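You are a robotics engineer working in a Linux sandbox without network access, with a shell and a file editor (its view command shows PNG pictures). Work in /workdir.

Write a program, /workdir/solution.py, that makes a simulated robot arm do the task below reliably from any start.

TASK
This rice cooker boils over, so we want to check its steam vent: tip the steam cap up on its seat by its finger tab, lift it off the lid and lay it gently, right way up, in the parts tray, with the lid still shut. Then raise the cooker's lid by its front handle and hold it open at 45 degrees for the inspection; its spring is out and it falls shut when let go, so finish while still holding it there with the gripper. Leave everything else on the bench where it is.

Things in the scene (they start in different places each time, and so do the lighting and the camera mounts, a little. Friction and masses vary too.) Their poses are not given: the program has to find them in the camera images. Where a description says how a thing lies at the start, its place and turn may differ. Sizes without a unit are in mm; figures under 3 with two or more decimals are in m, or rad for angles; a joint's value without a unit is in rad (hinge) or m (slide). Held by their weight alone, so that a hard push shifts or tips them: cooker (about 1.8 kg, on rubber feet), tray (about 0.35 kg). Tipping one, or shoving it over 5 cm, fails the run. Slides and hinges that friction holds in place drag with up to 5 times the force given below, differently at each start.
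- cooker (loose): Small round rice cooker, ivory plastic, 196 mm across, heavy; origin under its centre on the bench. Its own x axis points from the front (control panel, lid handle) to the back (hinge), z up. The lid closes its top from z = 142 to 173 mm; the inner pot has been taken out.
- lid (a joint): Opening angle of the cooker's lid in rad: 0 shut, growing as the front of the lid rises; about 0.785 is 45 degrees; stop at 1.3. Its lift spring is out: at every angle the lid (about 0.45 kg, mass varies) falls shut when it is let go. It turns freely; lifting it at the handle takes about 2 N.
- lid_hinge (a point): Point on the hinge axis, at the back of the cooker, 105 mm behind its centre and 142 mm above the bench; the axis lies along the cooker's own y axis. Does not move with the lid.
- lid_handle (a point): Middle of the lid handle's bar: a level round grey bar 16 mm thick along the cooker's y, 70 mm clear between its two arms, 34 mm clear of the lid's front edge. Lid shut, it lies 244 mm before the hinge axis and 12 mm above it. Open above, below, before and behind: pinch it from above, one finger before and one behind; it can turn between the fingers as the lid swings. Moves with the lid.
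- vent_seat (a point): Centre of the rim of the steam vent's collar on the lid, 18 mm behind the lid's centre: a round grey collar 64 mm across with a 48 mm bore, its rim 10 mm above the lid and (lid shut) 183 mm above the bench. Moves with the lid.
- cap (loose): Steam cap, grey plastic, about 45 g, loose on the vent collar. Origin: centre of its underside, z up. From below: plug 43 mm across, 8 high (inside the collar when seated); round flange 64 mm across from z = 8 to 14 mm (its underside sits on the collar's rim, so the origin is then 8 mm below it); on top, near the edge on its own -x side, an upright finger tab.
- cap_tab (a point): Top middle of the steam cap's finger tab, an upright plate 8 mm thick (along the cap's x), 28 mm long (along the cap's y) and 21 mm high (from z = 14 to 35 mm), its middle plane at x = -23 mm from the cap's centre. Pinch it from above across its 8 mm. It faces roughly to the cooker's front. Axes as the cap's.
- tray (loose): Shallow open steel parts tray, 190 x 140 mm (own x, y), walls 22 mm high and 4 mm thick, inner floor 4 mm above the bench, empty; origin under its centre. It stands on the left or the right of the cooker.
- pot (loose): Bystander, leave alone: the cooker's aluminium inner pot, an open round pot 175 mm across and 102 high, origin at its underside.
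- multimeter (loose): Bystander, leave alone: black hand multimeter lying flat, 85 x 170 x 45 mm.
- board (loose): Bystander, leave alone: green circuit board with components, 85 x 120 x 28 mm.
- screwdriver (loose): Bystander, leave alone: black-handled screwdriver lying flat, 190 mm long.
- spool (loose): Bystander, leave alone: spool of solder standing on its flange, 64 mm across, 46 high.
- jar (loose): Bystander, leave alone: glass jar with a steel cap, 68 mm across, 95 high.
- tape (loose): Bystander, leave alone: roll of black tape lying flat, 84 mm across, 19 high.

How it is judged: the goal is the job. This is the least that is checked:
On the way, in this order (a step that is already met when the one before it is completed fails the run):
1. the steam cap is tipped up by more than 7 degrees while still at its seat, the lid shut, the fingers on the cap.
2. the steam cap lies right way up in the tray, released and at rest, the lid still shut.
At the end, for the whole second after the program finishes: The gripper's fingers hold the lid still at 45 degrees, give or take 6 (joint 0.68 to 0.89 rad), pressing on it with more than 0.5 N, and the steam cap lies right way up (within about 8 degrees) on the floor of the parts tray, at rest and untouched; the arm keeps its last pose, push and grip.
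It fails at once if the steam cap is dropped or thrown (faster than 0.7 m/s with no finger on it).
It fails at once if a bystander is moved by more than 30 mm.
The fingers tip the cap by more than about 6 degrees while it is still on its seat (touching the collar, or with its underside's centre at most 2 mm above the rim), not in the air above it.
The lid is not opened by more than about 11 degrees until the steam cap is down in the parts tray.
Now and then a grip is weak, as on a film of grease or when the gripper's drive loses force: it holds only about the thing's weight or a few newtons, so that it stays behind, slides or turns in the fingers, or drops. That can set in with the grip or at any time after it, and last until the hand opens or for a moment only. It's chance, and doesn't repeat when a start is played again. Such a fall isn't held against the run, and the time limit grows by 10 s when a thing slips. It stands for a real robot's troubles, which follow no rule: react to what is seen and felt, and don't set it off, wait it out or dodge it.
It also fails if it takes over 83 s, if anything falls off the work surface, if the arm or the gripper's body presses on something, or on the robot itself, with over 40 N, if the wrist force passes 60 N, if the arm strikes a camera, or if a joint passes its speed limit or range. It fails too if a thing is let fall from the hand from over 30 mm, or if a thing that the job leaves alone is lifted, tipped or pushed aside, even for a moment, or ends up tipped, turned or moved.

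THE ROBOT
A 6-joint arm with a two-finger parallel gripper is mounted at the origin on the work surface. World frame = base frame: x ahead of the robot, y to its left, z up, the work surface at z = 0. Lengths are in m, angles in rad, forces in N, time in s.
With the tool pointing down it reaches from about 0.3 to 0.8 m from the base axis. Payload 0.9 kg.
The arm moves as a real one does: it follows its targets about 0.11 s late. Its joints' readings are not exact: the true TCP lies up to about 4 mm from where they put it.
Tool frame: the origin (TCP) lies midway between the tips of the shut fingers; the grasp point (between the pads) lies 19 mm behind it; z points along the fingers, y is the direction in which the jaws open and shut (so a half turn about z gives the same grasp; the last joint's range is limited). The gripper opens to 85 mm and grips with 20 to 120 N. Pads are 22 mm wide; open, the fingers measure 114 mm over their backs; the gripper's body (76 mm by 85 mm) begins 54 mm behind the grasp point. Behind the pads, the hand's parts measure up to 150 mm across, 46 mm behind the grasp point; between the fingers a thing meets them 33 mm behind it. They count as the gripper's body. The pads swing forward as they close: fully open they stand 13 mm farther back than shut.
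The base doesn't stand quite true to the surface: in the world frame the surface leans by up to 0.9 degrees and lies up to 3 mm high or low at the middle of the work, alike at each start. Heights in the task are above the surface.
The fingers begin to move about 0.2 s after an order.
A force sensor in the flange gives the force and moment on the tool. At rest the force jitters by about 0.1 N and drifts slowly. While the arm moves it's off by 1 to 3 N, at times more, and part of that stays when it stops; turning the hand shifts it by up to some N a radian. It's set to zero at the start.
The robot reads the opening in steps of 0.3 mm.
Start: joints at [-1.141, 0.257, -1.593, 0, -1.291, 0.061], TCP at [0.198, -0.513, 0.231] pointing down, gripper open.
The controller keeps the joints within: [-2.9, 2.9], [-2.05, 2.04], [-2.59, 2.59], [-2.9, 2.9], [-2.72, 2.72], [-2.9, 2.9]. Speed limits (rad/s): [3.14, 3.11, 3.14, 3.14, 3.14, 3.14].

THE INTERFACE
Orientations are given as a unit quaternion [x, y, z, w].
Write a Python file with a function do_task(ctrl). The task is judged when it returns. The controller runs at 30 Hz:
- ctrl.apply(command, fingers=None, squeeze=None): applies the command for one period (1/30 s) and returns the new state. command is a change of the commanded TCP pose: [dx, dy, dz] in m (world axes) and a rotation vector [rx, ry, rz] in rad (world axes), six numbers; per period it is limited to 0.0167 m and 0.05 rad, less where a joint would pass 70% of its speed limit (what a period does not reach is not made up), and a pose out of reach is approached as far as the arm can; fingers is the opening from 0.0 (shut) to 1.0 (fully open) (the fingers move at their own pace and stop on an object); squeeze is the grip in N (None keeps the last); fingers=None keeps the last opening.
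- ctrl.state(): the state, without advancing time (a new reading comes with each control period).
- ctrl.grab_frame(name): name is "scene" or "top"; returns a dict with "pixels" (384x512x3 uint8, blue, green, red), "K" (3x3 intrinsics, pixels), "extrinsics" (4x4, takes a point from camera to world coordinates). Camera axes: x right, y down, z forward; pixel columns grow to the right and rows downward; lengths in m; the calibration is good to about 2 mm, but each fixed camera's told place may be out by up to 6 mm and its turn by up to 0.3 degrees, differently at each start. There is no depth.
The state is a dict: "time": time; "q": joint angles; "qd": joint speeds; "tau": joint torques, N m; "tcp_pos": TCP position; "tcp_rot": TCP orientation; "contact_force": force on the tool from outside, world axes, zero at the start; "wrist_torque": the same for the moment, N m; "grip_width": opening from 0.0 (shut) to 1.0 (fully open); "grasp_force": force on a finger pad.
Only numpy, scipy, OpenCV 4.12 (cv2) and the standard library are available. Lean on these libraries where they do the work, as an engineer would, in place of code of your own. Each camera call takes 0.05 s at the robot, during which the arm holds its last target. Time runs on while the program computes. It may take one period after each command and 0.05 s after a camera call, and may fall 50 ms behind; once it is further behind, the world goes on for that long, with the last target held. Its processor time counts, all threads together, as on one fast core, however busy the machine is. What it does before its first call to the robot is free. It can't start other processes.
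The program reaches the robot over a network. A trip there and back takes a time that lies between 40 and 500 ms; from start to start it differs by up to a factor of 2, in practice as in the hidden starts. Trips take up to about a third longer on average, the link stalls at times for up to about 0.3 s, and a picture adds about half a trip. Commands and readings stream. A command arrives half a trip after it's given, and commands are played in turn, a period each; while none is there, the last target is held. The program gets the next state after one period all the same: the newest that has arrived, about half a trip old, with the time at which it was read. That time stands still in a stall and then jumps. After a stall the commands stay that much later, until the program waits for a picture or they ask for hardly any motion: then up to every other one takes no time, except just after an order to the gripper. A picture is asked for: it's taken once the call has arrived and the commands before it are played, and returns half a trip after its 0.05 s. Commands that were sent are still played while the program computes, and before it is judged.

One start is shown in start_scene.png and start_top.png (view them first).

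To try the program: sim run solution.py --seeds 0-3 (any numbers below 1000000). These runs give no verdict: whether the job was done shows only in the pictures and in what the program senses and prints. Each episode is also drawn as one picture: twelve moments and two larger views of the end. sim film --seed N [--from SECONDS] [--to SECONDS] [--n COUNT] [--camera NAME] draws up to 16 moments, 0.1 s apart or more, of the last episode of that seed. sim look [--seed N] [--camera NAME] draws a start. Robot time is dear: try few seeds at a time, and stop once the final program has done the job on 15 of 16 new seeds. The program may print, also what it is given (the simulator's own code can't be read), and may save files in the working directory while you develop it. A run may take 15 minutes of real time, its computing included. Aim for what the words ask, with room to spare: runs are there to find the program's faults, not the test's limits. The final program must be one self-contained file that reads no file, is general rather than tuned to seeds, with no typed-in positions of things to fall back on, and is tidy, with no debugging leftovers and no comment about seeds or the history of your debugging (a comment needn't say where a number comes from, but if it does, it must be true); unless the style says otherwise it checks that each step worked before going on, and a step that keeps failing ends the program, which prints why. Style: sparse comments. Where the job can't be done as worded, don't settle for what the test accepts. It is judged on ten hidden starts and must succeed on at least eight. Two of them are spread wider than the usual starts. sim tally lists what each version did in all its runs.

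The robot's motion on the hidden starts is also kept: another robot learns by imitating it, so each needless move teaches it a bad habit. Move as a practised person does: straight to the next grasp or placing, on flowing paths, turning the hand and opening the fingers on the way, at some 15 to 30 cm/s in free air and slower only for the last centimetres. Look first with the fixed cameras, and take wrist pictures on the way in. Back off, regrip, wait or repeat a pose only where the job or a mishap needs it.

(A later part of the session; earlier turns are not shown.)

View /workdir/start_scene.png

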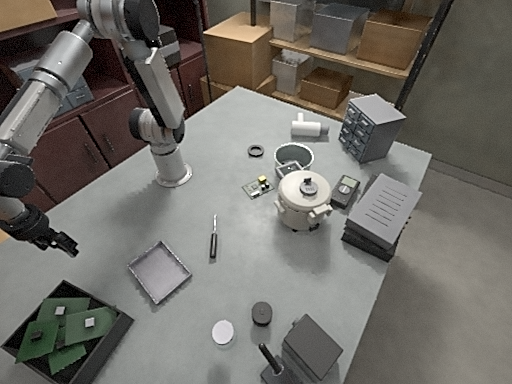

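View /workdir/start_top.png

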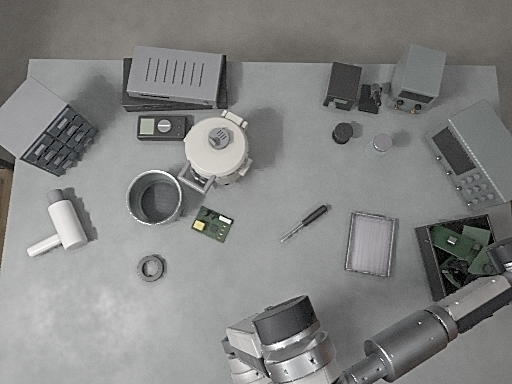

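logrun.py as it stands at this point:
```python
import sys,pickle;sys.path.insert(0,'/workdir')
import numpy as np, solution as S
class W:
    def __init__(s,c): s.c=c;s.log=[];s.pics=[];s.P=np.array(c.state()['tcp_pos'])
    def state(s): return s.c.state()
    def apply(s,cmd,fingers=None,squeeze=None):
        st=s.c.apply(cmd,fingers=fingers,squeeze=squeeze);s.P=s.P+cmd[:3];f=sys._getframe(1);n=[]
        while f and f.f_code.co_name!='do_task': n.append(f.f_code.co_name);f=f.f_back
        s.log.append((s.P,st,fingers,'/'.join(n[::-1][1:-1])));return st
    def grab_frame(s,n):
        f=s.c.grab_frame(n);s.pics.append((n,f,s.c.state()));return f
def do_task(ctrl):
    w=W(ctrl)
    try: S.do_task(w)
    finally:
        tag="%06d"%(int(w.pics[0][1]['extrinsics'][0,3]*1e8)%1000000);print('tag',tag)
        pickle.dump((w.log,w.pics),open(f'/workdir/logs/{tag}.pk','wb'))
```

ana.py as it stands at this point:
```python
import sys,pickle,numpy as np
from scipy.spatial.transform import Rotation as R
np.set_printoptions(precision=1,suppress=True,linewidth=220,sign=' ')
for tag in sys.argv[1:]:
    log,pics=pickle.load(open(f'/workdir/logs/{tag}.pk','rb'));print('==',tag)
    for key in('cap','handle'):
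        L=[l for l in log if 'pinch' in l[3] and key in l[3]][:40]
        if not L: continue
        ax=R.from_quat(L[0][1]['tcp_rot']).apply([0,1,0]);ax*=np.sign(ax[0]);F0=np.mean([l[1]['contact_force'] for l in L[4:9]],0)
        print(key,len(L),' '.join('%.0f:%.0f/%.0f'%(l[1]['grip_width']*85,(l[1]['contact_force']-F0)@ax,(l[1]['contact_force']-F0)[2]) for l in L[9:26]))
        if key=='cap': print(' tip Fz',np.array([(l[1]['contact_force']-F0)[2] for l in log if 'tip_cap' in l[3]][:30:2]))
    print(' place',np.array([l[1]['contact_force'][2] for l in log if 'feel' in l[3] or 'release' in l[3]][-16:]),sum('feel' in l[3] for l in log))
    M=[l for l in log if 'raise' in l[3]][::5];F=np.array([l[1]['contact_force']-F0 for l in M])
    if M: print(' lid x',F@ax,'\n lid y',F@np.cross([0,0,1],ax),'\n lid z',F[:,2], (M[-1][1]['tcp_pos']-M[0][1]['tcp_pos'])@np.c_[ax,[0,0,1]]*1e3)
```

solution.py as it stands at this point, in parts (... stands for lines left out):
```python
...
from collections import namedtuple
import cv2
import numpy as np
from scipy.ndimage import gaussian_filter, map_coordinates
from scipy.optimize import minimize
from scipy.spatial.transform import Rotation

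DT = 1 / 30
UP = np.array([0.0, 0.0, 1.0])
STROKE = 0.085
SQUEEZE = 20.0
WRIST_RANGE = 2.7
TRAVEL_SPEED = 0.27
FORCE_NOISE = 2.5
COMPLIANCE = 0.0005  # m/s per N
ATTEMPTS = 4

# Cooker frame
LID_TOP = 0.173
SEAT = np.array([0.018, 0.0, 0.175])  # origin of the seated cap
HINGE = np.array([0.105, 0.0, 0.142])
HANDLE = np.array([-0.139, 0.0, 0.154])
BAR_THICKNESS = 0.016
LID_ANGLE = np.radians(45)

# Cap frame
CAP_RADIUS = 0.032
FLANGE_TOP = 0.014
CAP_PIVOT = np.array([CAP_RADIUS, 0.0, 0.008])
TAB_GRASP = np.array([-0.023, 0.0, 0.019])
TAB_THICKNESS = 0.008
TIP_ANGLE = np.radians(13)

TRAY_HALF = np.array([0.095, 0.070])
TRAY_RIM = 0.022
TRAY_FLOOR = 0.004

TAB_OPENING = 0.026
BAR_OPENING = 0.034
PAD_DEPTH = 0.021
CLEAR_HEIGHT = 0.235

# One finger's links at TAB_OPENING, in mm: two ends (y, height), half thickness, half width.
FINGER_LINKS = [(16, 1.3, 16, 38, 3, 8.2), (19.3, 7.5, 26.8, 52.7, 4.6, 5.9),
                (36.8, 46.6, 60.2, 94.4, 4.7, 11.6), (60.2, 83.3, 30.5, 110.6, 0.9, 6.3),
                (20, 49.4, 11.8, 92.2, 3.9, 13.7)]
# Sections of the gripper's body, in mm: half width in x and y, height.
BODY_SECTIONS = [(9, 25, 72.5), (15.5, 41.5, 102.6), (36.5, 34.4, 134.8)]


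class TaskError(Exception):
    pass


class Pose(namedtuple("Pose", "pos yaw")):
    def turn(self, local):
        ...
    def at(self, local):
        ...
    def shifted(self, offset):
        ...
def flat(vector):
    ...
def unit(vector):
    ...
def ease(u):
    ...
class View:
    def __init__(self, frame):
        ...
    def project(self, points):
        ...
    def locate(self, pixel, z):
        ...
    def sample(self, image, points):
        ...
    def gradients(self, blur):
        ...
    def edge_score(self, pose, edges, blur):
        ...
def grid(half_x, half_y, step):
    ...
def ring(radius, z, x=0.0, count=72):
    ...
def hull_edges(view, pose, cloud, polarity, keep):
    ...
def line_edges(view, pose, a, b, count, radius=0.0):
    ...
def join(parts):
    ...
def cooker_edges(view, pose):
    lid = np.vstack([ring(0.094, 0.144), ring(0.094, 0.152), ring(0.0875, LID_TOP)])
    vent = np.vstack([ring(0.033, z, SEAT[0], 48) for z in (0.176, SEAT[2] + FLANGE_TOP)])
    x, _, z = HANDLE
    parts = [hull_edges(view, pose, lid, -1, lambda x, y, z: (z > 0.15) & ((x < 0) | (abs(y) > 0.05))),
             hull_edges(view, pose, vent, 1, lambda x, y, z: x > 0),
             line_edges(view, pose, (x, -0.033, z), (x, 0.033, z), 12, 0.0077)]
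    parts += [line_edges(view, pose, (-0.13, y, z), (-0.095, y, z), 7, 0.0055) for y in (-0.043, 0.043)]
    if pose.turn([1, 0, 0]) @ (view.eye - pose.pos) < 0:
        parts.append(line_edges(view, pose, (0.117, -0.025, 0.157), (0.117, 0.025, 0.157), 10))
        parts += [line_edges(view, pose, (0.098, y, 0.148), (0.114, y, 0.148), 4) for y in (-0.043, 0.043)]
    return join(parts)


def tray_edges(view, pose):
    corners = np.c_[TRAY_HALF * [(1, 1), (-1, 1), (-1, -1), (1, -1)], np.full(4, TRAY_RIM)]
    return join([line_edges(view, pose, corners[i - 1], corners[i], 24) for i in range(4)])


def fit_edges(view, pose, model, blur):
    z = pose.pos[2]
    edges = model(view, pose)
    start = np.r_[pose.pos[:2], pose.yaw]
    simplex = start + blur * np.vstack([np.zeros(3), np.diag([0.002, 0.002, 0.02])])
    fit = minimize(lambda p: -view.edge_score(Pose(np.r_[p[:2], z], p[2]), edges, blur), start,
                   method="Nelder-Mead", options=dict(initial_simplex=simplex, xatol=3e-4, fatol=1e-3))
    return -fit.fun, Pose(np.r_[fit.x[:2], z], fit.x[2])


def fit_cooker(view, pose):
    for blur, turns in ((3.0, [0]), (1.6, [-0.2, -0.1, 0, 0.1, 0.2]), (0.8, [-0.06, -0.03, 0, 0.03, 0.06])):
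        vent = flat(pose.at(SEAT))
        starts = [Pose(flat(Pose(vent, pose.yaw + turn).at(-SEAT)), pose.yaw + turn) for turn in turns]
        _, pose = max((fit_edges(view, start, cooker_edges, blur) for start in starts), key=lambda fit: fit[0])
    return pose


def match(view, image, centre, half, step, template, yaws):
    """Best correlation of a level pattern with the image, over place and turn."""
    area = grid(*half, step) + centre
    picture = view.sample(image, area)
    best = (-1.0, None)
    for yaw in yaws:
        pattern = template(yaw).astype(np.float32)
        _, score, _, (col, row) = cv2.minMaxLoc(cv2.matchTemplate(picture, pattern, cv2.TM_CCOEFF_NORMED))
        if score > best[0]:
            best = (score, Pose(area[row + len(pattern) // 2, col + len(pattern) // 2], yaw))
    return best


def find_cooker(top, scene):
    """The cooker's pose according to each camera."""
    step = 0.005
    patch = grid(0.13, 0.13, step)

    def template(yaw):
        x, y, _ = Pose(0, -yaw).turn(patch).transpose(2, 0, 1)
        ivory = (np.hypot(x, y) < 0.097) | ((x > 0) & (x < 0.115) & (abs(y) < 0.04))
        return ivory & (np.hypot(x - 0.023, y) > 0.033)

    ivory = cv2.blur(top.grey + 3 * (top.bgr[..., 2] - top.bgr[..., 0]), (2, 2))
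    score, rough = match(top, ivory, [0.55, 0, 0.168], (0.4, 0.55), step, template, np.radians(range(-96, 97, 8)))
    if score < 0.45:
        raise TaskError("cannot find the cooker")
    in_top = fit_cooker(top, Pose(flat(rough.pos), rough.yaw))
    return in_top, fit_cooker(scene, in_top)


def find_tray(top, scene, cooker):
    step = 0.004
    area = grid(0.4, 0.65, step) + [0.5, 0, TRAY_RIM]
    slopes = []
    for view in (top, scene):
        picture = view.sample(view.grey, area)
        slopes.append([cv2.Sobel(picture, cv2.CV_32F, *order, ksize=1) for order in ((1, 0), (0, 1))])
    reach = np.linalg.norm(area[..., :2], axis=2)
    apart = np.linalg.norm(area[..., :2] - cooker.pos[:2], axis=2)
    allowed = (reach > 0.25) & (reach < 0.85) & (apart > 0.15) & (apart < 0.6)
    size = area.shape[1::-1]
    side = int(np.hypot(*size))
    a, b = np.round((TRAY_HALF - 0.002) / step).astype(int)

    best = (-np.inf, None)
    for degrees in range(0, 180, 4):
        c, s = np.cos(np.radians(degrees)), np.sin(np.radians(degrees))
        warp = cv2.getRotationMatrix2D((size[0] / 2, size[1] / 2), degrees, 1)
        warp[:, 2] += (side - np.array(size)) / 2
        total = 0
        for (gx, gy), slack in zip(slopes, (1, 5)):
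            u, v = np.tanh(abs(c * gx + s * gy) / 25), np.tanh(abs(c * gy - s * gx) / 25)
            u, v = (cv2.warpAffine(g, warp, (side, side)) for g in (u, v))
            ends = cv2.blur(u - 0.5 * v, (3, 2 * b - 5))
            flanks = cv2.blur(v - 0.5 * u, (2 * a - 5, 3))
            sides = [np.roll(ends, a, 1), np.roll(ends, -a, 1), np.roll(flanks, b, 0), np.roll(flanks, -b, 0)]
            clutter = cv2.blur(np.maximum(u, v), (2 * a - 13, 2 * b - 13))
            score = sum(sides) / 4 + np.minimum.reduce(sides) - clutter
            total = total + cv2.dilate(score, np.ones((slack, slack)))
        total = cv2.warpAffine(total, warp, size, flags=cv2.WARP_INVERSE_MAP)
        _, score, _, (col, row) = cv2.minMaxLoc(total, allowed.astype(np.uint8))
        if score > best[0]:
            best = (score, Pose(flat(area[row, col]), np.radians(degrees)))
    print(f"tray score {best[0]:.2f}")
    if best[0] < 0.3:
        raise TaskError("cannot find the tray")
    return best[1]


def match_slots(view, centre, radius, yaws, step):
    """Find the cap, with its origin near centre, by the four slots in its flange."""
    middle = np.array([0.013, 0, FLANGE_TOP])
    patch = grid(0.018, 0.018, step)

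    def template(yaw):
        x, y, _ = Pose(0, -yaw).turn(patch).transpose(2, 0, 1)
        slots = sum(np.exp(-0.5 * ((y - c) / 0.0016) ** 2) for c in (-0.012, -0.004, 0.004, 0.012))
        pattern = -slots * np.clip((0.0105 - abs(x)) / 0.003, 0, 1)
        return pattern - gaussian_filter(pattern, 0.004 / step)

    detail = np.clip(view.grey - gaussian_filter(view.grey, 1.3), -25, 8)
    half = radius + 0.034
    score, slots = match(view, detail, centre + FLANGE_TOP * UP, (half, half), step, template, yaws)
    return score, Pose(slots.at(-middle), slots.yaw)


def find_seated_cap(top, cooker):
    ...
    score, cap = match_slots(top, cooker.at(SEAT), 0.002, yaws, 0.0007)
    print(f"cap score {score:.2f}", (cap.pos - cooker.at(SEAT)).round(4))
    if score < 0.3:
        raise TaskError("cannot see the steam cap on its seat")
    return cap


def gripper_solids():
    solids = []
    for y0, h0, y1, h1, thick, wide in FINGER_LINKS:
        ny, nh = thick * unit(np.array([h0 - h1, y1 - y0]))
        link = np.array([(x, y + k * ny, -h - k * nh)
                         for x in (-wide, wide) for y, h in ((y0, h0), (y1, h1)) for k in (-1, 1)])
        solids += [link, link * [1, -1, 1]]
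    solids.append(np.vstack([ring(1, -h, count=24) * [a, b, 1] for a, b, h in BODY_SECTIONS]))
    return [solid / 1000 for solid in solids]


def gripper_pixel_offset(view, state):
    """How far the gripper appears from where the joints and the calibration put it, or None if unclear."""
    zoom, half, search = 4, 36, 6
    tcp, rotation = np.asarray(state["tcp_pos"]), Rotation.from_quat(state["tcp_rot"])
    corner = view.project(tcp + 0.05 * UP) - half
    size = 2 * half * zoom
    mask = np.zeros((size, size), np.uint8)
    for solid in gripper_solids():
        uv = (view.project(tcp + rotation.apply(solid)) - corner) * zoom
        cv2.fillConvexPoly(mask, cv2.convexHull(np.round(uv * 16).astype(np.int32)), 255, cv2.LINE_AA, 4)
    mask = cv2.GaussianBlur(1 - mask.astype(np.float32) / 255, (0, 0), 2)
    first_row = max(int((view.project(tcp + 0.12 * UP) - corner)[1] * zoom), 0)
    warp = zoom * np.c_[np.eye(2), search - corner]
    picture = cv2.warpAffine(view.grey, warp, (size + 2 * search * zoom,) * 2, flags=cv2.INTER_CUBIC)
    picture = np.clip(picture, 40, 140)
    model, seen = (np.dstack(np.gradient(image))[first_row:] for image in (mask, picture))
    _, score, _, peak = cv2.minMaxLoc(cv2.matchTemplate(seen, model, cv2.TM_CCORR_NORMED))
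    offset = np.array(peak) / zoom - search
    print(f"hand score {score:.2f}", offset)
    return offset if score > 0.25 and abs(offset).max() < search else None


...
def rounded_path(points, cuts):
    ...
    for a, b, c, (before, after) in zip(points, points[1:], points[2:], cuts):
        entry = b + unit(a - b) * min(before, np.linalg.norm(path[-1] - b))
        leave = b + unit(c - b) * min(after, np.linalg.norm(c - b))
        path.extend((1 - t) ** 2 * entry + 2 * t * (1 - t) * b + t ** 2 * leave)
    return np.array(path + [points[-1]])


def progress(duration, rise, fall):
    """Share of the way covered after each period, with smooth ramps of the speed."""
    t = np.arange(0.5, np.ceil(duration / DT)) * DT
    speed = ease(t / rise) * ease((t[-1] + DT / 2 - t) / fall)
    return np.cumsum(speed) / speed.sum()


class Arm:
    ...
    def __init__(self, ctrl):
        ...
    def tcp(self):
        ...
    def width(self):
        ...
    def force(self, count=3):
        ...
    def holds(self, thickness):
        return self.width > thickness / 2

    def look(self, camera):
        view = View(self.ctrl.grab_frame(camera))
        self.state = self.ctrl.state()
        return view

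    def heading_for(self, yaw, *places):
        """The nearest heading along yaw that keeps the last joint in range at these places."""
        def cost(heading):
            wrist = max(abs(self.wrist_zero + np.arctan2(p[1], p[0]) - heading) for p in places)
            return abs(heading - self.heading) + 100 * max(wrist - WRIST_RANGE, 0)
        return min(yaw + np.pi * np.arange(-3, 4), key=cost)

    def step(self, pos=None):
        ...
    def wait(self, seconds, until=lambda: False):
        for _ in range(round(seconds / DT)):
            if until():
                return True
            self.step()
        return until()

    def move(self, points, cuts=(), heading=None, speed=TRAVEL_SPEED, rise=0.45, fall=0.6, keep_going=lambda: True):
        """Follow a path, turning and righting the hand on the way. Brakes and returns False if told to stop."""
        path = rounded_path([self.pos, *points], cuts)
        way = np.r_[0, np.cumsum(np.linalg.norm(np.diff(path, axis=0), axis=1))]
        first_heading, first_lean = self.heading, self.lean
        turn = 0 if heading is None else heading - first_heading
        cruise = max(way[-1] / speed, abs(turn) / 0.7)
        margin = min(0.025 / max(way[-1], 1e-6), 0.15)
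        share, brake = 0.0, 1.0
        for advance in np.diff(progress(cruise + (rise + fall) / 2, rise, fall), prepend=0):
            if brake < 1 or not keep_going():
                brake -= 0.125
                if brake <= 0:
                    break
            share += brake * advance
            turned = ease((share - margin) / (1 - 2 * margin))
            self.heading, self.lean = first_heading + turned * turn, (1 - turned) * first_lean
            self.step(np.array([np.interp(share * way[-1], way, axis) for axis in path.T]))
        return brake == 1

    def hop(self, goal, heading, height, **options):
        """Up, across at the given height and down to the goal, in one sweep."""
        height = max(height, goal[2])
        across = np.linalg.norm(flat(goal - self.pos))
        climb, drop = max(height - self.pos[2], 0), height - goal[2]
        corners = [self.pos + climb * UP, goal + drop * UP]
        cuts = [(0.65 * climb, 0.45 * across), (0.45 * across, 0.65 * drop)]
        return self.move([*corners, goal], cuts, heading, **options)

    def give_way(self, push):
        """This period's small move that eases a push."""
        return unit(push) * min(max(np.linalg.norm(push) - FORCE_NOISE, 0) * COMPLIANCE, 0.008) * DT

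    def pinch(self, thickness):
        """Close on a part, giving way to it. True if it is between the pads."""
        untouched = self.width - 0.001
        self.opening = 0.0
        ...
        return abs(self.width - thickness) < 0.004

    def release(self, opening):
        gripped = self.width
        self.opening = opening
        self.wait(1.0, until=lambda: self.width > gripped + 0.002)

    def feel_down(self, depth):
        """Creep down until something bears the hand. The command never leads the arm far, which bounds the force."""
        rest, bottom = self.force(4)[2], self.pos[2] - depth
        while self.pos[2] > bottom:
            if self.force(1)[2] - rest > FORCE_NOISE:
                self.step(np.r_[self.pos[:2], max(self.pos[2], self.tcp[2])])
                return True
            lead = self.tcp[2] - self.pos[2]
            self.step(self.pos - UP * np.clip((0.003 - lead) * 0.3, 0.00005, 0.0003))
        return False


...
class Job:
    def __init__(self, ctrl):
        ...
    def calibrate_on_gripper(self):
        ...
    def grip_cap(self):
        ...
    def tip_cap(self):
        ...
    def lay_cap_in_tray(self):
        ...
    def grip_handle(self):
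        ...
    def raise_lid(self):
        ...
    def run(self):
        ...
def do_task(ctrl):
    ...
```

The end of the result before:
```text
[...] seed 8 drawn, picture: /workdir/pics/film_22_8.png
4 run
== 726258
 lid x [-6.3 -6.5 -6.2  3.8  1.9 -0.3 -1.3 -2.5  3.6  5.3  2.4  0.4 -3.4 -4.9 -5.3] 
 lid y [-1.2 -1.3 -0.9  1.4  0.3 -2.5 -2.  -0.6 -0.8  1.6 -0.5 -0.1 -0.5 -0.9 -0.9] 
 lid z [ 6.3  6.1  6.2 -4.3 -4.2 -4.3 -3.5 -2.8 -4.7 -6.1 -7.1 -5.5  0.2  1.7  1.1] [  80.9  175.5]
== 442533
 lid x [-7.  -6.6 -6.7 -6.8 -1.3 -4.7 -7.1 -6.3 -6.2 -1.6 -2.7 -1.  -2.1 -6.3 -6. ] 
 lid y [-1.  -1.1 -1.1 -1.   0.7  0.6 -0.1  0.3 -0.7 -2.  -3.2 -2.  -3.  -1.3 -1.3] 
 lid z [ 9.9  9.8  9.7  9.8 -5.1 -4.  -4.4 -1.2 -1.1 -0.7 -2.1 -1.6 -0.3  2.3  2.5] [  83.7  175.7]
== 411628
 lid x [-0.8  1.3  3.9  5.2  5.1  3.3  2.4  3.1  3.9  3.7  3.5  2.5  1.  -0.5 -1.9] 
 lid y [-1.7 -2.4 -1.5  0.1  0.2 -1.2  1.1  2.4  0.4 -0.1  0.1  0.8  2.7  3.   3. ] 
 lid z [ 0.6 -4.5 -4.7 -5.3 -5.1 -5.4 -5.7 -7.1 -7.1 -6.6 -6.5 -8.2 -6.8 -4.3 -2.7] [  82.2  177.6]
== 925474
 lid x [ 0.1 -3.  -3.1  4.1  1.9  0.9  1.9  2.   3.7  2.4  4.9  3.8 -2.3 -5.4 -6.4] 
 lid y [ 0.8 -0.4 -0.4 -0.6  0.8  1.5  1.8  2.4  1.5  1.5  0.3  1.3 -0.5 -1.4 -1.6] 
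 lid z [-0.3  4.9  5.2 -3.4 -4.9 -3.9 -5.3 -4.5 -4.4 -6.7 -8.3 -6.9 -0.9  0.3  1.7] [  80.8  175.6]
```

```bash
cd /workdir; cat > t9.py <<'E'
import sys,pickle,numpy as np
from scipy.spatial.transform import Rotation as R
for tag in sys.argv[1:]:
    log,pics=pickle.load(open(f'logs/{tag}.pk','rb'))
    L=[l for l in log if 'pinch' in l[3] and 'handle' in l[3]];F0=np.mean([l[1]['contact_force'] for l in L[-14:-9]],0)
    ax=R.from_quat(L[0][1]['tcp_rot']).apply([0,1,0]);ax*=np.sign(ax[0]);B=np.c_[ax,[0,0,1]]
    M=[l for l in log if 'raise' in l[3]];piv=M[0][0]@B+[.244,-.012];print(tag)
    for P,s,_,_ in M[::3]:
        c=P@B-piv;m=s['tcp_pos']@B-piv;u=m/np.linalg.norm(m);f=(s['contact_force']-F0)@B
        rr=R.from_quat(s['tcp_rot']).apply([0,0,1])@ax
        print('%.2f cmd %.1f %.1f meas %.1f r %.1f Fr %.1f Ft %.1f tilt %.2f gf %.1f'%(s['time'],np.degrees(np.arctan2(c[1],-c[0]))-2.8,np.linalg.norm(c)*1e3-244.3,np.degrees(np.arctan2(m[1],-m[0]))-2.8,np.linalg.norm(m)*1e3-244.3,f@u,f@[-u[1],u[0]],np.degrees(rr),s['grasp_force']))
E
python3 t9.py 925474 442533
```

```text
925474
17.60 cmd 0.0 -0.0 meas 0.0 r 0.5 Fr 0.1 Ft 0.1 tilt -0.11 gf 0.5
17.77 cmd 0.2 -0.0 meas 0.0 r 1.1 Fr 3.7 Ft -5.2 tilt -0.20 gf 21.0
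17.87 cmd 1.0 0.0 meas 0.0 r 1.1 Fr 4.0 Ft -4.9 tilt -0.20 gf 21.0
17.96 cmd 2.6 0.1 meas 0.0 r 1.1 Fr 3.6 Ft -5.3 tilt -0.20 gf 21.0
18.07 cmd 5.0 0.3 meas 0.0 r 1.1 Fr 3.6 Ft -4.9 tilt -0.20 gf 21.0
18.18 cmd 8.1 0.4 meas 0.2 r 1.2 Fr -4.0 Ft 3.0 tilt -0.26 gf 20.3
18.27 cmd 11.5 0.5 meas 1.6 r 1.2 Fr -5.2 Ft 4.5 tilt -0.37 gf 20.3
18.38 cmd 14.9 0.6 meas 4.3 r 1.3 Fr -2.7 Ft 2.9 tilt -0.35 gf 20.0
18.47 cmd 18.3 0.8 meas 7.3 r 1.4 Fr -0.8 Ft 4.1 tilt -0.28 gf 19.6
18.57 cmd 21.8 1.1 meas 10.8 r 1.5 Fr -2.6 Ft 3.7 tilt -0.23 gf 19.5
18.68 cmd 25.2 1.4 meas 14.4 r 1.7 Fr -3.1 Ft 4.4 tilt -0.23 gf 19.5
18.77 cmd 28.6 1.8 meas 17.8 r 1.9 Fr -2.5 Ft 3.4 tilt -0.25 gf 19.6
18.88 cmd 32.0 2.2 meas 21.3 r 2.2 Fr -3.7 Ft 3.5 tilt -0.18 gf 19.6
18.98 cmd 35.4 2.5 meas 25.2 r 2.7 Fr -5.1 Ft 3.8 tilt 0.13 gf 19.6
19.07 cmd 38.6 2.9 meas 28.8 r 3.4 Fr -5.2 Ft 2.7 tilt 0.26 gf 19.6
19.18 cmd 41.4 3.2 meas 32.1 r 4.1 Fr -5.5 Ft 4.1 tilt 0.24 gf 19.7
19.27 cmd 43.5 3.3 meas 35.4 r 4.6 Fr -6.6 Ft 3.3 tilt 0.21 gf 19.7
19.37 cmd 45.0 3.3 meas 38.3 r 5.0 Fr -7.5 Ft 2.3 tilt 0.19 gf 19.6
19.47 cmd 45.8 3.2 meas 41.1 r 5.4 Fr -5.9 Ft 2.7 tilt 0.17 gf 19.6
19.57 cmd 46.0 3.1 meas 43.3 r 5.6 Fr -7.2 Ft 3.9 tilt 0.13 gf 19.6
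19.68 cmd 46.0 2.9 meas 44.9 r 5.6 Fr 1.2 Ft 2.3 tilt -0.03 gf 20.0
19.77 cmd 46.0 2.9 meas 45.6 r 5.4 Fr 3.2 Ft 3.4 tilt -0.12 gf 20.2
19.86 cmd 46.0 2.9 meas 46.0 r 5.0 Fr 6.1 Ft 3.5 tilt -0.13 gf 20.4
19.97 cmd 46.0 3.1 meas 46.1 r 4.8 Fr 6.1 Ft 3.4 tilt -0.13 gf 20.4
20.07 cmd 46.0 3.3 meas 46.1 r 4.8 Fr 5.8 Ft 3.6 tilt -0.13 gf 20.3
442533
16.68 cmd 0.0 -0.0 meas -0.0 r 2.1 Fr 6.8 Ft -9.0 tilt -0.47 gf 20.1
16.78 cmd 0.2 0.0 meas -0.0 r 2.1 Fr 6.4 Ft -8.7 tilt -0.47 gf 20.1
16.88 cmd 1.0 0.0 meas -0.0 r 2.1 Fr 6.7 Ft -8.8 tilt -0.47 gf 20.1
16.98 cmd 2.6 0.0 meas -0.0 r 2.1 Fr 6.3 Ft -8.7 tilt -0.47 gf 20.1
17.05 cmd 5.0 0.1 meas -0.0 r 2.1 Fr 6.6 Ft -9.0 tilt -0.47 gf 20.1
17.05 cmd 8.1 0.2 meas -0.0 r 2.1 Fr 6.6 Ft -9.0 tilt -0.47 gf 20.1
17.28 cmd 11.5 0.3 meas 0.5 r 2.2 Fr -0.2 Ft 4.8 tilt -0.58 gf 19.5
17.38 cmd 14.9 0.2 meas 2.4 r 2.2 Fr 1.4 Ft 4.8 tilt -0.65 gf 19.5
17.48 cmd 18.4 0.3 meas 5.7 r 2.1 Fr 2.4 Ft 4.6 tilt -0.58 gf 19.6
17.58 cmd 21.8 0.5 meas 9.2 r 1.8 Fr 3.4 Ft 5.1 tilt -0.45 gf 19.5
17.68 cmd 25.2 0.7 meas 12.7 r 1.7 Fr 4.9 Ft 6.5 tilt -0.40 gf 19.5
17.78 cmd 28.6 1.1 meas 16.2 r 1.6 Fr 4.2 Ft 3.6 tilt -0.38 gf 19.6
17.88 cmd 32.0 1.5 meas 19.3 r 1.6 Fr 3.2 Ft 2.6 tilt -0.35 gf 19.5
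17.98 cmd 35.4 1.9 meas 23.4 r 2.3 Fr 4.5 Ft 3.4 tilt -0.15 gf 19.5
18.08 cmd 38.7 2.4 meas 27.2 r 3.1 Fr 2.5 Ft 3.3 tilt 0.09 gf 19.5
18.18 cmd 41.5 2.7 meas 30.7 r 3.5 Fr 0.1 Ft 1.6 tilt 0.18 gf 19.5
18.28 cmd 43.6 2.8 meas 34.1 r 4.0 Fr -0.6 Ft 2.7 tilt 0.22 gf 19.5
18.38 cmd 45.1 2.8 meas 37.2 r 4.4 Fr -1.7 Ft 3.6 tilt 0.26 gf 19.5
18.48 cmd 45.9 2.7 meas 40.5 r 4.9 Fr -2.3 Ft 2.4 tilt 0.29 gf 19.5
18.59 cmd 46.1 2.4 meas 43.2 r 5.2 Fr -2.2 Ft 1.7 tilt 0.28 gf 19.5
18.68 cmd 46.1 2.1 meas 44.8 r 5.3 Fr 0.4 Ft 1.6 tilt 0.20 gf 19.6
18.78 cmd 46.1 1.9 meas 45.7 r 5.0 Fr 3.8 Ft 1.8 tilt 0.02 gf 19.8
18.88 cmd 46.1 1.8 meas 46.2 r 4.3 Fr 4.6 Ft 3.5 tilt -0.06 gf 19.9
18.98 cmd 46.1 1.8 meas 46.3 r 4.0 Fr 5.4 Ft 2.6 tilt -0.08 gf 19.9
19.08 cmd 46.1 1.8 meas 46.3 r 3.8 Fr 5.3 Ft 2.6 tilt -0.09 gf 19.9
```

```bash
cd /workdir; python3 - <<'E'
s=open('solution.py').read()
def rep(a,b):
    global s
    assert a in s,a
    s=s.replace(a,b)
def cut(a,b,new):
    global s
    i=s.index(a);j=s.index(b,i) if b else len(s);s=s[:i]+new+s[j:]
rep("WRIST_RANGE = 2.7","WRIST_RANGE = 2.78")
rep("COMPLIANCE = 0.0005","COMPLIANCE = 0.0008")
rep("BAR_OPENING = 0.034","BAR_OPENING = 0.037")
rep("CLEAR_HEIGHT = 0.235\n","CLEAR_HEIGHT = 0.225\nCARRY_HEIGHT = 0.245\n")
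rep("ATTEMPTS = 4\n","ATTEMPTS = 4\n\n# The base's fixed lean to the bench, measured by touch.\nBENCH_OFFSET = -0.0016\nBENCH_SLOPE_Y = -0.0064\n")
rep("(36.5, 34.4, 134.8)]\n","(36.5, 34.4, 134.8)]\nOUTLINE_ORIGIN = 4  # mm from the TCP back to where those heights start\n")
rep("[solid / 1000 for solid in solids]","[(solid - OUTLINE_ORIGIN * UP) / 1000 for solid in solids]")
rep('''def unit(''','''def on_bench(point):
    return np.array([point[0], point[1], BENCH_OFFSET + BENCH_SLOPE_Y * point[1]])


def unit(''')
cut("def tray_edges","def fit_edges",'')
cut("def fit_edges","def match(",'''def fit_edges(view, pose, blur):
    def as_pose(p):
        return Pose(on_bench(p), p[2])

    edges = cooker_edges(view, pose)
    start = np.r_[pose.pos[:2], pose.yaw]
    simplex = start + blur * np.vstack([np.zeros(3), np.diag([0.002, 0.002, 0.02])])
    fit = minimize(lambda p: -view.edge_score(as_pose(p), edges, blur), start,
                   method="Nelder-Mead", options=dict(initial_simplex=simplex, xatol=3e-4, fatol=1e-3))
    return -fit.fun, as_pose(fit.x)


def fit_cooker(view, pose):
    """Refine the pose from coarse to fine, trying several turns about the vent."""
    for blur, turns in ((3.0, [0]), (1.6, [-0.2, -0.1, 0, 0.1, 0.2]), (0.8, [-0.06, -0.03, 0, 0.03, 0.06])):
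        starts = [Pose(Pose(pose.at(SEAT), pose.yaw + turn).at(-SEAT), pose.yaw + turn) for turn in turns]
        _, pose = max((fit_edges(view, start, blur) for start in starts), key=lambda fit: fit[0])
    return pose


''')
rep('''def find_cooker(top, scene):
    """The cooker's pose according to each camera."""
''','def find_cooker(top):\n')
cut("    in_top = fit_cooker(top, Pose(","def find_tray",'''    return fit_cooker(top, Pose(on_bench(rough.pos), rough.yaw))


''')
rep('''def find_tray(top, scene, cooker):
''','''def find_tray(top, scene, cooker):
    """Search both views for a rectangle of the rim's size with four clear sides and a plain inside."""
''')
rep("Pose(flat(area[row, col])","Pose(on_bench(area[row, col])")
rep("best[0] < 0.3:","best[0] < 0.7:")
cut("def match_slots","def gripper_solids",'''def match_slots(view, centre, radius, yaws, step, mask=1):
    """Find the cap, with its origin near centre, by the four slots in its flange."""
    middle = np.array([0.013, 0, FLANGE_TOP])
    patch = grid(0.018, 0.018, step)

    def template(yaw):
        x, y, _ = Pose(0, -yaw).turn(patch).transpose(2, 0, 1)
        slots = sum(np.exp(-0.5 * ((y - c) / 0.0016) ** 2) for c in (-0.012, -0.004, 0.004, 0.012))
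        pattern = -slots * np.clip((0.0105 - abs(x)) / 0.003, 0, 1)
        return pattern - gaussian_filter(pattern, 0.004 / step)

    detail = np.clip(view.grey - gaussian_filter(view.grey, 1.3), -25, 8)
    half = radius + 0.034
    score, slots = match(view, detail, centre + FLANGE_TOP * UP, (half, half), step, template, yaws)
    return score, Pose(slots.at(-middle), slots.yaw)


def find_seated_cap(top, cooker):
    yaws = cooker.yaw + np.radians(range(-70, 71, 2))
    score, cap = match_slots(top, cooker.at(SEAT), 0.002, yaws, 0.0007)
    print(f"cap score {score:.2f}")
    if score < 0.4:
        raise TaskError("cannot see the steam cap on its seat")
    return Pose(cooker.at(SEAT), cap.yaw)


def flange_edges(view, pose):
    flange = np.vstack([ring(CAP_RADIUS, z, count=48) for z in (CAP_PIVOT[2], FLANGE_TOP)])
    return hull_edges(view, pose, flange, 0, lambda x, y, z: np.isfinite(x))


def find_loose_cap(top, cooker, near):
    """The cap lying right way up on the lid, in the tray or on the bench, or None."""
    half_turn = np.radians(range(0, 180, 6))
    found = []
    for centre, radius in ((cooker.pos + LID_TOP * UP, 0.08), (on_bench(near) + TRAY_FLOOR / 2 * UP, 0.25)):
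        _, rough = match_slots(top, centre, radius, half_turn, 0.0014)
        slots = rough.at([0.013, 0, 0])
        score, cap = match_slots(top, slots, 0, rough.yaw + np.radians(range(-8, 9, 2)), 0.0007)
        # The slots look the same after a half turn; the flange's rim tells the two apart.
        turned = Pose(cap.at([0.026, 0, 0]), cap.yaw + np.pi)
        rim, cap = max(((top.edge_score(p, flange_edges(top, p), 0.8), p) for p in (cap, turned)), key=lambda f: f[0])
        over_lid = np.linalg.norm(flat(cap.pos - cooker.pos)) < 0.09
        print("loose", score, rim, cap, over_lid)
        if score > 0.5 and over_lid == (cap.pos[2] > LID_TOP / 2):
            found.append((score, cap))
    return max(found, key=lambda f: f[0])[1] if found else None


''')
rep(", step, mask=1):",", step):")
rep("score > 0.25 and","score > 0.15 and")
rep('''def progress(duration, rise, fall):''','''def progress(duration, rise, fall, end_share=0.0):''')
rep("speed = ease(t / rise) * ease((t[-1] + DT / 2 - t) / fall)","speed = ease(t / rise) * (end_share + (1 - end_share) * ease((t[-1] + DT / 2 - t) / fall))")
cut("    def heading_for","    def step",'''    def heading_limits(self, place):
        middle = self.wrist_zero + np.arctan2(place[1], place[0])
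        return middle - WRIST_RANGE, middle + WRIST_RANGE

    def heading_for(self, yaw, place):
        """The nearest heading along yaw that keeps the last joint in range at this place."""
        low, high = self.heading_limits(place)
        options = [h for h in yaw + np.pi * np.arange(-4, 5) if low < h < high]
        return min(options, key=lambda h: abs(h - self.heading))

''')
rep("rise=0.45, fall=0.6, keep_going=lambda: True):","rise=0.45, fall=0.6, end_speed=0.0,\n             keep_going=lambda: True):")
rep("abs(turn) / 0.7)","abs(turn) / 0.65)")
rep("        for advance in np.diff(progress(cruise + (rise + fall) / 2, rise, fall), prepend=0):","        shares = progress(cruise + (rise + fall) / 2, rise, fall, end_speed / speed)\n        for advance in np.diff(shares, prepend=0):")
cut("    def hop","    def give_way",'''    def hop(self, goal, heading, height, **options):
        """Up if need be, across at the given height and down to the goal, in one sweep."""
        across = np.linalg.norm(flat(goal - self.pos))
        drop = max(height - goal[2], 0)
        points, cuts = [goal + drop * UP, goal], [(0.45 * across, 0.65 * drop)]
        if self.pos[2] < CLEAR_HEIGHT:
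            climb = height - self.pos[2]
            points.insert(0, self.pos + climb * UP)
            cuts.insert(0, (0.65 * climb, 0.45 * across))
        return self.move(points, cuts, heading, **options)

''')
cut("    def feel_down",None,'''    def feel_down(self, expected, bottom, keep_going=lambda: True):
        """Sink until something bears the hand, slowest near the expected height. True on a touch.

        The command never gets far ahead of the arm, which bounds the force when the link stalls."""
        rest = self.force(5)[2]
        while self.pos[2] > bottom and keep_going():
            if self.force(1)[2] - rest > FORCE_NOISE + 0.5:
                self.step(np.r_[self.pos[:2], max(self.pos[2], self.tcp[2])])
                return True
            speed = np.clip(4 * (self.pos[2] - expected - 0.001), 0.006, CREEP_SPEED)
            ahead = self.tcp[2] - self.pos[2] > 0.002 + 0.35 * speed
            self.step(self.pos - UP * (0.003 if ahead else speed) * DT)
        return False

    def reach_carefully(self, goal, heading, height):
        """Come down to a grasp whose surroundings are in doubt, stopping short of whatever is met."""
        self.hop(goal + 0.03 * UP, heading, height, end_speed=CREEP_SPEED)
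        self.wait(0.15)
        if self.feel_down(-np.inf, goal[2]):
            self.move([self.pos + 0.004 * UP], rise=0.15, fall=0.15)


# ---------------------------------------------------------------- task

class Job:
    def __init__(self, ctrl):
        self.arm = Arm(ctrl)
        top, scene = self.arm.look("top"), self.arm.look("scene")
        # Poses are kept as the top camera sees them; top_error takes them to where the arm finds them.
        self.seen_cooker = find_cooker(top)
        self.seen_tray = find_tray(top, scene, self.seen_cooker)
        self.seen_cap = find_seated_cap(top, self.seen_cooker)
        self.vent_pixel = scene.project(fit_cooker(scene, self.seen_cooker).at(VENT_TOP))
        self.top_error = self.error_from(scene, self.vent_pixel, fallback=np.zeros(3)) / 2
        self.tipped = False

    @property
    def cooker(self):
        return self.seen_cooker.shifted(self.top_error)

    @property
    def cap(self):
        return self.seen_cap.shifted(self.top_error)

    def error_from(self, scene, vent_pixel, fallback):
        vent = self.seen_cooker.at(VENT_TOP)
        error = scene.locate(vent_pixel, vent[2]) - vent
        return error if np.linalg.norm(error) < 0.025 else fallback

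    def calibrate_on_gripper(self):
        """Refer the vent's place to the gripper, as both appear in the scene camera."""
        scene = self.arm.look("scene")
        offset = gripper_pixel_offset(scene, self.arm.state)
        if offset is not None:
            self.top_error = self.error_from(scene, self.vent_pixel - offset, fallback=self.top_error)
        print("top error", self.top_error.round(4))

    def look_past_arm(self, place, side):
        """Swing the arm out of the top camera's view of a place and take a picture."""
        arm = self.arm
        goal = Pose(0, np.arctan2(place[1], place[0]) + 0.6 * side).at([0.45, 0, CARRY_HEIGHT])
        arm.hop(goal, np.clip(arm.heading, *arm.heading_limits(goal)), CARRY_HEIGHT)
        return arm.look("top")

    def grip_cap(self, first_try):
        arm = self.arm
        tab = self.cap.at(TAB_GRASP)
        heading = arm.heading_for(self.cap.yaw, tab)
        arm.opening = TAB_OPENING
        if first_try:
            arm.hop(tab + 0.04 * UP, heading, CARRY_HEIGHT)
            arm.wait(0.1)
            self.calibrate_on_gripper()
            arm.move([self.cap.at(TAB_GRASP)], speed=0.1, rise=0.25, fall=0.45)
        else:
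            arm.reach_carefully(tab, heading, CARRY_HEIGHT)
        return arm.pinch(TAB_THICKNESS)

    def tip_cap(self):
        """Roll the cap up about the far edge of its flange. True if the tab stayed flat between the pads."""
        arm = self.arm
        lever, axis = self.cap.turn(TAB_GRASP - CAP_PIVOT), self.cap.turn([0, 1, 0])
        pivot = arm.pos - lever

        def roll(shares):
            for share in shares:
                arm.lean = share * TIP_ANGLE * axis
                arm.step(pivot + Rotation.from_rotvec(arm.lean).apply(lever))

        shares = progress(0.85, 0.35, 0.4)
        roll(shares)
        if arm.width > TAB_THICKNESS + 0.0015:
            roll(1 - shares)
            return False
        self.tipped = True
        return arm.holds(TAB_THICKNESS)

    def lay_cap_in_tray(self):
        """True if the cap was felt to land at the height of the tray's floor."""
        arm = self.arm
        tray = self.seen_tray.shifted(self.top_error)
        away = flat(tray.pos - self.cooker.pos)
        spot = tray.pos + unit(away) * np.clip(0.26 - np.linalg.norm(away), 0, 0.015) + TRAY_FLOOR * UP
        heading = np.clip(arm.heading_for(self.cooker.yaw, self.cooker.at(HANDLE)), *arm.heading_limits(spot))
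        goal = Pose(spot, self.cap.yaw + heading - arm.heading).at(TAB_GRASP)

        def held():
            return arm.holds(TAB_THICKNESS)

        if not arm.hop(goal + 0.014 * UP, heading, CARRY_HEIGHT, fall=0.7, end_speed=CREEP_SPEED, keep_going=held):
            return False
        touched = arm.feel_down(goal[2], goal[2] - 0.012, held)
        print("touch", touched, arm.tcp[2] - goal[2], arm.width)
        return touched and held() and abs(arm.tcp[2] - goal[2]) < 0.004

    def find_cap_again(self):
        place = self.arm.pos
        from_tray = np.sign(np.cross(self.seen_tray.pos, self.seen_cooker.pos)[2])
        for side in (from_tray, -from_tray):
            cap = find_loose_cap(self.look_past_arm(place, side), self.seen_cooker, place)
            if cap is not None:
                self.seen_cap = cap
                return
        raise TaskError("the steam cap is not to be seen lying right way up, so its tab cannot be pinched")

    def cap_on_seat(self):
        return np.linalg.norm(self.seen_cap.pos - self.seen_cooker.at(SEAT)) < 0.012

    def cap_in_tray(self):
        offset = Pose(0, -self.seen_tray.yaw).turn(self.seen_cap.pos - self.seen_tray.pos)
        return offset[2] < TRAY_RIM and np.all(abs(offset[:2]) < TRAY_HALF - CAP_RADIUS - 0.004)

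    def move_cap_to_tray(self):
        for attempt in range(ATTEMPTS):
            if not (self.tipped or self.cap_on_seat()):
                raise TaskError("the steam cap left its seat before it was tipped")
            laid = (self.grip_cap(first_try=attempt == 0)
                    and (not self.cap_on_seat() or self.tip_cap())
                    and self.lay_cap_in_tray())
            self.arm.release(TAB_OPENING)
            if laid:
                return
            print("The steam cap slipped or was missed; looking for it.")
            self.find_cap_again()
            if self.tipped and self.cap_in_tray():
                return
        raise TaskError("could not bring the steam cap to the tray")

    def grip_handle(self, first_try):
        arm = self.arm
        goal = self.cooker.at(HANDLE) - PAD_DEPTH * UP
        heading = arm.heading_for(self.cooker.yaw, goal)
        arm.opening = BAR_OPENING
        if first_try:
            arm.hop(goal, heading, CLEAR_HEIGHT, fall=0.9)
        else:
            arm.reach_carefully(goal, heading, CLEAR_HEIGHT)
        return arm.pos[2] < goal[2] + 0.01 and arm.pinch(BAR_THICKNESS)

    def raise_lid(self):
        """Carry the bar along its arc with the hand upright. True if it is still firmly held at the top."""
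        arm = self.arm
        lever, axis = self.cooker.turn(HANDLE - HINGE), self.cooker.turn([0, 1, 0])
        pivot = arm.pos - lever

        def swing_to(angle):
            nonlocal pivot
            spoke = Rotation.from_rotvec(angle * axis).apply(lever)
            push = arm.force(3) - arm.rest
            strain = unit(spoke) * (push @ unit(spoke)) + axis * (push @ axis)
            pivot = pivot + arm.give_way(strain)
            rolled = angle * BAR_THICKNESS / 2  # the bar rolls down the front pad
            arm.step(pivot + spoke + rolled * UP)

        for angle in LID_ANGLE * np.r_[progress(2.1, 0.6, 0.9), np.ones(24)]:
            swing_to(angle)
            if abs(arm.width - BAR_THICKNESS) > 0.008:
                break
        else:
            if arm.state["grasp_force"] > 1:
                return True
        for share in progress(2.0, 0.5, 0.8):
            if not arm.holds(BAR_THICKNESS):
                break
            swing_to(angle * (1 - share))
        return False

    def hold_lid_open(self):
        for attempt in range(ATTEMPTS):
            gripped = self.grip_handle(first_try=attempt == 0)
            if gripped and self.raise_lid():
                return
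            print("The lid's handle slipped or was missed.")
            self.arm.release(BAR_OPENING)
            if not gripped:
                place = self.seen_cooker.pos
                self.seen_cooker = fit_cooker(self.look_past_arm(place, -np.sign(place[1]) or 1), self.seen_cooker)
        raise TaskError("could not hold the lid open")


def do_task(ctrl):
    try:
        job = Job(ctrl)
        job.move_cap_to_tray()
        job.hold_lid_open()
        print("The steam cap is in the tray and the lid is held open.")
    except TaskError as error:
        print(f"Stopped: {error}.")
''')
rep("TRAVEL_SPEED = 0.27\n","TRAVEL_SPEED = 0.27\nCREEP_SPEED = 0.018\n")
rep("HINGE = np","VENT_TOP = np.array([0.018, 0.0, 0.189])  # middle of the seated cap's flange top\nHINGE = np")
rep("(0.176, SEAT[2] + FLANGE_TOP)","(0.176, VENT_TOP[2])")
open('solution.py','w').write(s)
s=open('logrun.py').read().replace("n[::-1][1:-1]","n[::-1][:-1]");open('logrun.py','w').write(s)
s=open('ana.py').read().replace("if 'pinch' in l[3] and key in l[3]","if 'pinch' in l[3] and 'grip_'+key in l[3]").replace("[::5];","[::6];");open('ana.py','w').write(s)
E
sim run logrun.py --seeds 9-14 | tee out.txt; python3 ana.py $(grep -oP 'tag \K\d+' out.txt)
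```

```text
seed 9: ran (19.23 s, 0.73 s of it while the program computed)
  peaks (forces smoothed over 0.04 s; joint_speed as a share of its limit): {'wrist_N': 13.03, 'joint_speed': 0.22}
  printed:
    tray score 1.84
    cap score 0.79
    hand score 0.40 [-1.   -1.75]
    top error [-0.0072 -0.0016  0.    ]
    touch True 0.0003931662984398149 0.007375292740046838
    The steam cap is in the tray and the lid is held open.
    tag 765426
seed 10: ran (19.11 s, 0.71 s of it while the program computed)
  peaks (forces smoothed over 0.04 s; joint_speed as a share of its limit): {'wrist_N': 10.2, 'joint_speed': 0.29}
  printed:
    tray score 1.99
    cap score 0.76
    hand score 0.47 [ 1.  -1.5]
    top error [ 0.0011 -0.0011  0.    ]
    touch True -0.0008488581123176804 0.007375292740046838
    The steam cap is in the tray and the lid is held open.
    tag 408641
seed 11: ran (19.0 s, 0.67 s of it while the program computed)
  peaks (forces smoothed over 0.04 s; joint_speed as a share of its limit): {'wrist_N': 15.81, 'joint_speed': 0.19}
  printed:
    tray score 1.51
    cap score 0.74
    hand score 0.29 [-2.25 -0.5 ]
    top error [ 0.0083 -0.0019 -0.    ]
    touch True 1.4986168258939586e-05 0.007375292740046838
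    The steam cap is in the tray and the lid is held open.
    tag 424091
seed 12: ran (18.14 s, 0.71 s of it while the program computed)
  peaks (forces smoothed over 0.04 s; joint_speed as a share of its limit): {'wrist_N': 16.37, 'joint_speed': 0.34}
  printed:
    tray score 0.93
    cap score 0.64
    hand score 0.38 [0.   0.75]
    top error [ 0.0025 -0.0032  0.    ]
    touch True -5.0043011013301e-05 0.007375292740046838
    The steam cap is in the tray and the lid is held open.
    tag 689394
seed 13: ran (19.24 s, 0.59 s of it while the program computed)
  peaks (forces smoothed over 0.04 s; joint_speed as a share of its limit): {'wrist_N': 18.3, 'joint_speed': 0.36}
  printed:
    tray score 2.05
    cap score 0.80
    hand score 0.36 [-0.75 -1.25]
    top error [-0.0013 -0.0071  0.    ]
    touch True -0.00013649118003489571 0.007375292740046838
    The steam cap is in the tray and the lid is held open.
    tag 157264
seed 14: ran (18.54 s, 0.71 s of it while the program computed)
  peaks (forces smoothed over 0.04 s; joint_speed as a share of its limit): {'wrist_N': 17.05, 'joint_speed': 0.23}
  printed:
    tray score 0.99
    cap score 0.85
    hand score 0.45 [-0.75 -1.75]
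    top error [ 0.0055 -0.0076  0.    ]
    touch True -0.00020220548714948439 0.007375292740046838
    The steam cap is in the tray and the lid is held open.
    tag 845416
seed 9 drawn, picture: /workdir/pics/film_28_9.png
seed 10 drawn, picture: /workdir/pics/film_28_10.png
seed 11 drawn, picture: /workdir/pics/film_28_11.png
seed 12 drawn, picture: /workdir/pics/film_28_12.png
seed 13 drawn, picture: /workdir/pics/film_28_13.png
seed 14 drawn, picture: /workdir/pics/film_28_14.png
6 run
== 765426
cap 15 25:0/0 20:-0/0 15:-0/-0 8:1/1 7:0/2 7:0/3
 tip Fz [ 3.1  2.9  3.2  2.7  6.6  1.9  2.1  2.1  2.3  3.5  3.6  3.6  4.8]
handle 17 37:0/0 37:-0/0 32:-0/0 28:-0/-0 22:-1/0 19:-1/0 15:-1/8 15:-3/9
 place [-0.6 -0.4 -0.7  4.   9.   9.5  9.6 11.1 12.8 12.7 12.6 12.6 12.6 12.5  0.1  0.2] 44
 lid x [-2.8 -2.8  0.6  2.8 -0.9 -1.9  0.6  3.7  2.9 -0.9 -5.6 -5.9 -5.6 -5.4 -5.2] 
 lid y [-0.3 -0.3  0.   1.3 -1.8 -1.8 -0.4 -0.9 -0.6  1.3  1.6  0.9  1.4  1.6  1.9] 
 lid z [ 9.1  9.5  6.6 -4.9 -2.6 -3.8 -5.  -5.9 -7.4 -4.7  0.1  1.1  1.1  1.2  1.6] [  80.7  174.5]
== 408641
cap 20 26:0/0 26:-0/0 26:-0/1 26:-1/1 26:-1/1 26:-1/1 26:-1/1 15:-1/1 10:-2/1 7:-1/2 7:-1/3
 tip Fz [ 3.3  3.3  3.2  3.2  3.1  3.3  5.3  1.4  0.7  1.   2.9  2.9  2.9]
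handle 18 37:0/0 37:1/0 32:1/-0 28:-0/0 22:0/0 18:-17/10 15:1/6 15:-4/6 15:-4/7
 place [ 0.4  0.2  0.   0.6  2.2  4.4  4.3  5.8  7.   7.9  7.9  7.6  7.8  8.   7.8 -0.7] 53
 lid x [-4.  -4.1 -1.   3.9  1.8  0.5 -0.3  5.   2.6  0.  -4.9 -5.3 -5.2 -4.5 -4.6] 
 lid y [ 1.   1.   3.8  1.8 -0.2  1.8  3.3  2.2  3.   3.5  1.9  1.5  1.2  1.5  1.8] 
 lid z [ 6.6  6.9  3.9 -3.4 -3.2 -3.3 -1.8 -4.7 -4.3 -2.2  2.2  1.8  2.   1.5  1.1] [  79.8  175.5]
== 424091
cap 16 26:0/0 24:0/0 19:0/-0 14:0/0 8:1/1 7:0/3 7:-0/3
 tip Fz [ 2.7  3.   3.1  3.1  3.6  4.2  3.4  1.8  3.6  3.9  3.1  3.1  2.9]
handle 17 37:0/0 37:0/0 36:-0/0 29:0/0 24:1/0 21:1/0 15:-3/9 15:-3/10
 place [ 0.7 -0.1  2.7  8.5  9.8 10.7 13.5 15.9 16.8 16.4 15.9 15.5 15.8 15.8  8.3  1. ] 48
 lid x [-3.1 -3.1 -1.2  1.9 -0.5 -2.4 -2.3 -4.3  3.8  2.2 -3.2 -5.4 -4.9 -5.  -4.8] 
 lid y [-0.8 -0.7  1.2  0.4 -2.2 -2.1 -3.4 -1.8 -1.1 -1.7 -0.6  0.3 -1.2 -1.1 -1.4] 
 lid z [10.4 10.3  8.9 -3.6 -4.9 -2.2 -1.6 -1.  -4.4 -4.8  0.6  2.2  2.3  2.2  1.7] [  80.2  175.5]
== 689394
cap 15 24:0/0 19:0/0 14:-0/-0 12:-1/1 7:-0/3 7:-0/3
 tip Fz [ 3.   3.3  3.4  3.2  8.2  2.7  1.3  2.7  3.2  3.9  5.3  6.   4.8]
handle 16 37:0/1 36:-0/1 30:0/1 25:-0/1 20:0/0 15:-3/10 15:-4/11
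 place [ 0.  -0.4  4.8  8.6  8.5  8.6 11.4 15.  16.5 16.2 16.5 16.4 16.5 16.2 16.3 -0.7] 50
 lid x [-3.8 -4.   0.2  5.3  3.4  0.2  1.9  3.8  3.3  0.5 -5.9 -5.3 -5.3 -5.1 -5. ] 
 lid y [ 1.2  0.9  2.4  1.2  1.3  2.5  0.6  1.3  2.1  2.2  0.3  0.4  0.6  0.9  1.4] 
 lid z [10.5 10.4  6.4 -5.  -4.3 -3.2 -5.9 -5.6 -6.1 -2.   1.3  2.   2.5  2.4  2.1] [  81.2  174.4]
== 157264
cap 16 26:0/-0 25:0/0 20:0/-0 16:0/-0 12:0/-0 7:-8/8 7:-11/10
 tip Fz [ 8.8  8.4  8.4  8.4  7.5  4.7  2.9  1.9  2.5  1.8  2.8  2.8  3.7]
handle 23 37:0/0 37:-0/-0 37:0/-0 37:1/-0 37:0/-0 37:0/-1 36:1/-1 31:0/-1 26:0/-1 22:0/-0 16:-13/13 15:-5/11 15:-5/11 15:-5/11
 place [ 0.5  6.3  8.4  8.5  8.7  9.7 12.8 16.1 18.  18.6 18.7 17.6 17.4 17.2 17.3 -0.9] 54
 lid x [-4.7 -4.7 -4.8  5.2  5.   3.5  1.2  1.1 -0.2  0.8  2.  -0.8 -1.  -0.7 -1. ] 
 lid y [-0.8 -0.7 -0.9  0.9  0.3  0.9  2.8  1.8  3.   2.8  2.4  2.5  3.3  3.2  3. ] 
 lid z [11.3 11.1 11.4 -3.4 -4.  -5.2 -2.6 -5.  -4.7 -3.7 -2.5 -3.3 -3.9 -3.5 -3.1] [  80.6  174.8]
== 845416
cap 16 26:0/0 24:0/0 20:0/0 14:-0/0 10:0/-0 7:0/2 7:0/2
 tip Fz [ 3.   2.9  2.8  2.7  4.1  6.8  3.2  3.1  2.8  4.2  3.3  4.9  5.4]
handle 16 37:0/0 36:0/0 31:0/0 24:0/-0 19:0/-0 15:-9/8 15:-8/8
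 place [ 0.2  0.1  8.1  8.4  8.3  9.3 13.4 15.8 16.6 16.4 16.7 16.6 16.8 16.7  9.7 -0.6] 51
 lid x [-8.  -8.4  0.   6.2  2.6  3.3  4.5  4.9  3.8  1.5  2.3  2.5  3.4  2.4 -0.2] 
 lid y [-1.8 -2.1 -5.2 -0.8 -0.2  0.9 -0.4 -0.9  0.7  0.5  0.2 -1.2  0.2  0.   1.7] 
 lid z [ 8.4  8.2  0.2 -4.5 -3.4 -3.7 -5.  -7.2 -6.2 -5.8 -6.5 -7.3 -6.6 -5.8 -1.9] [  82.7  171.5]
```

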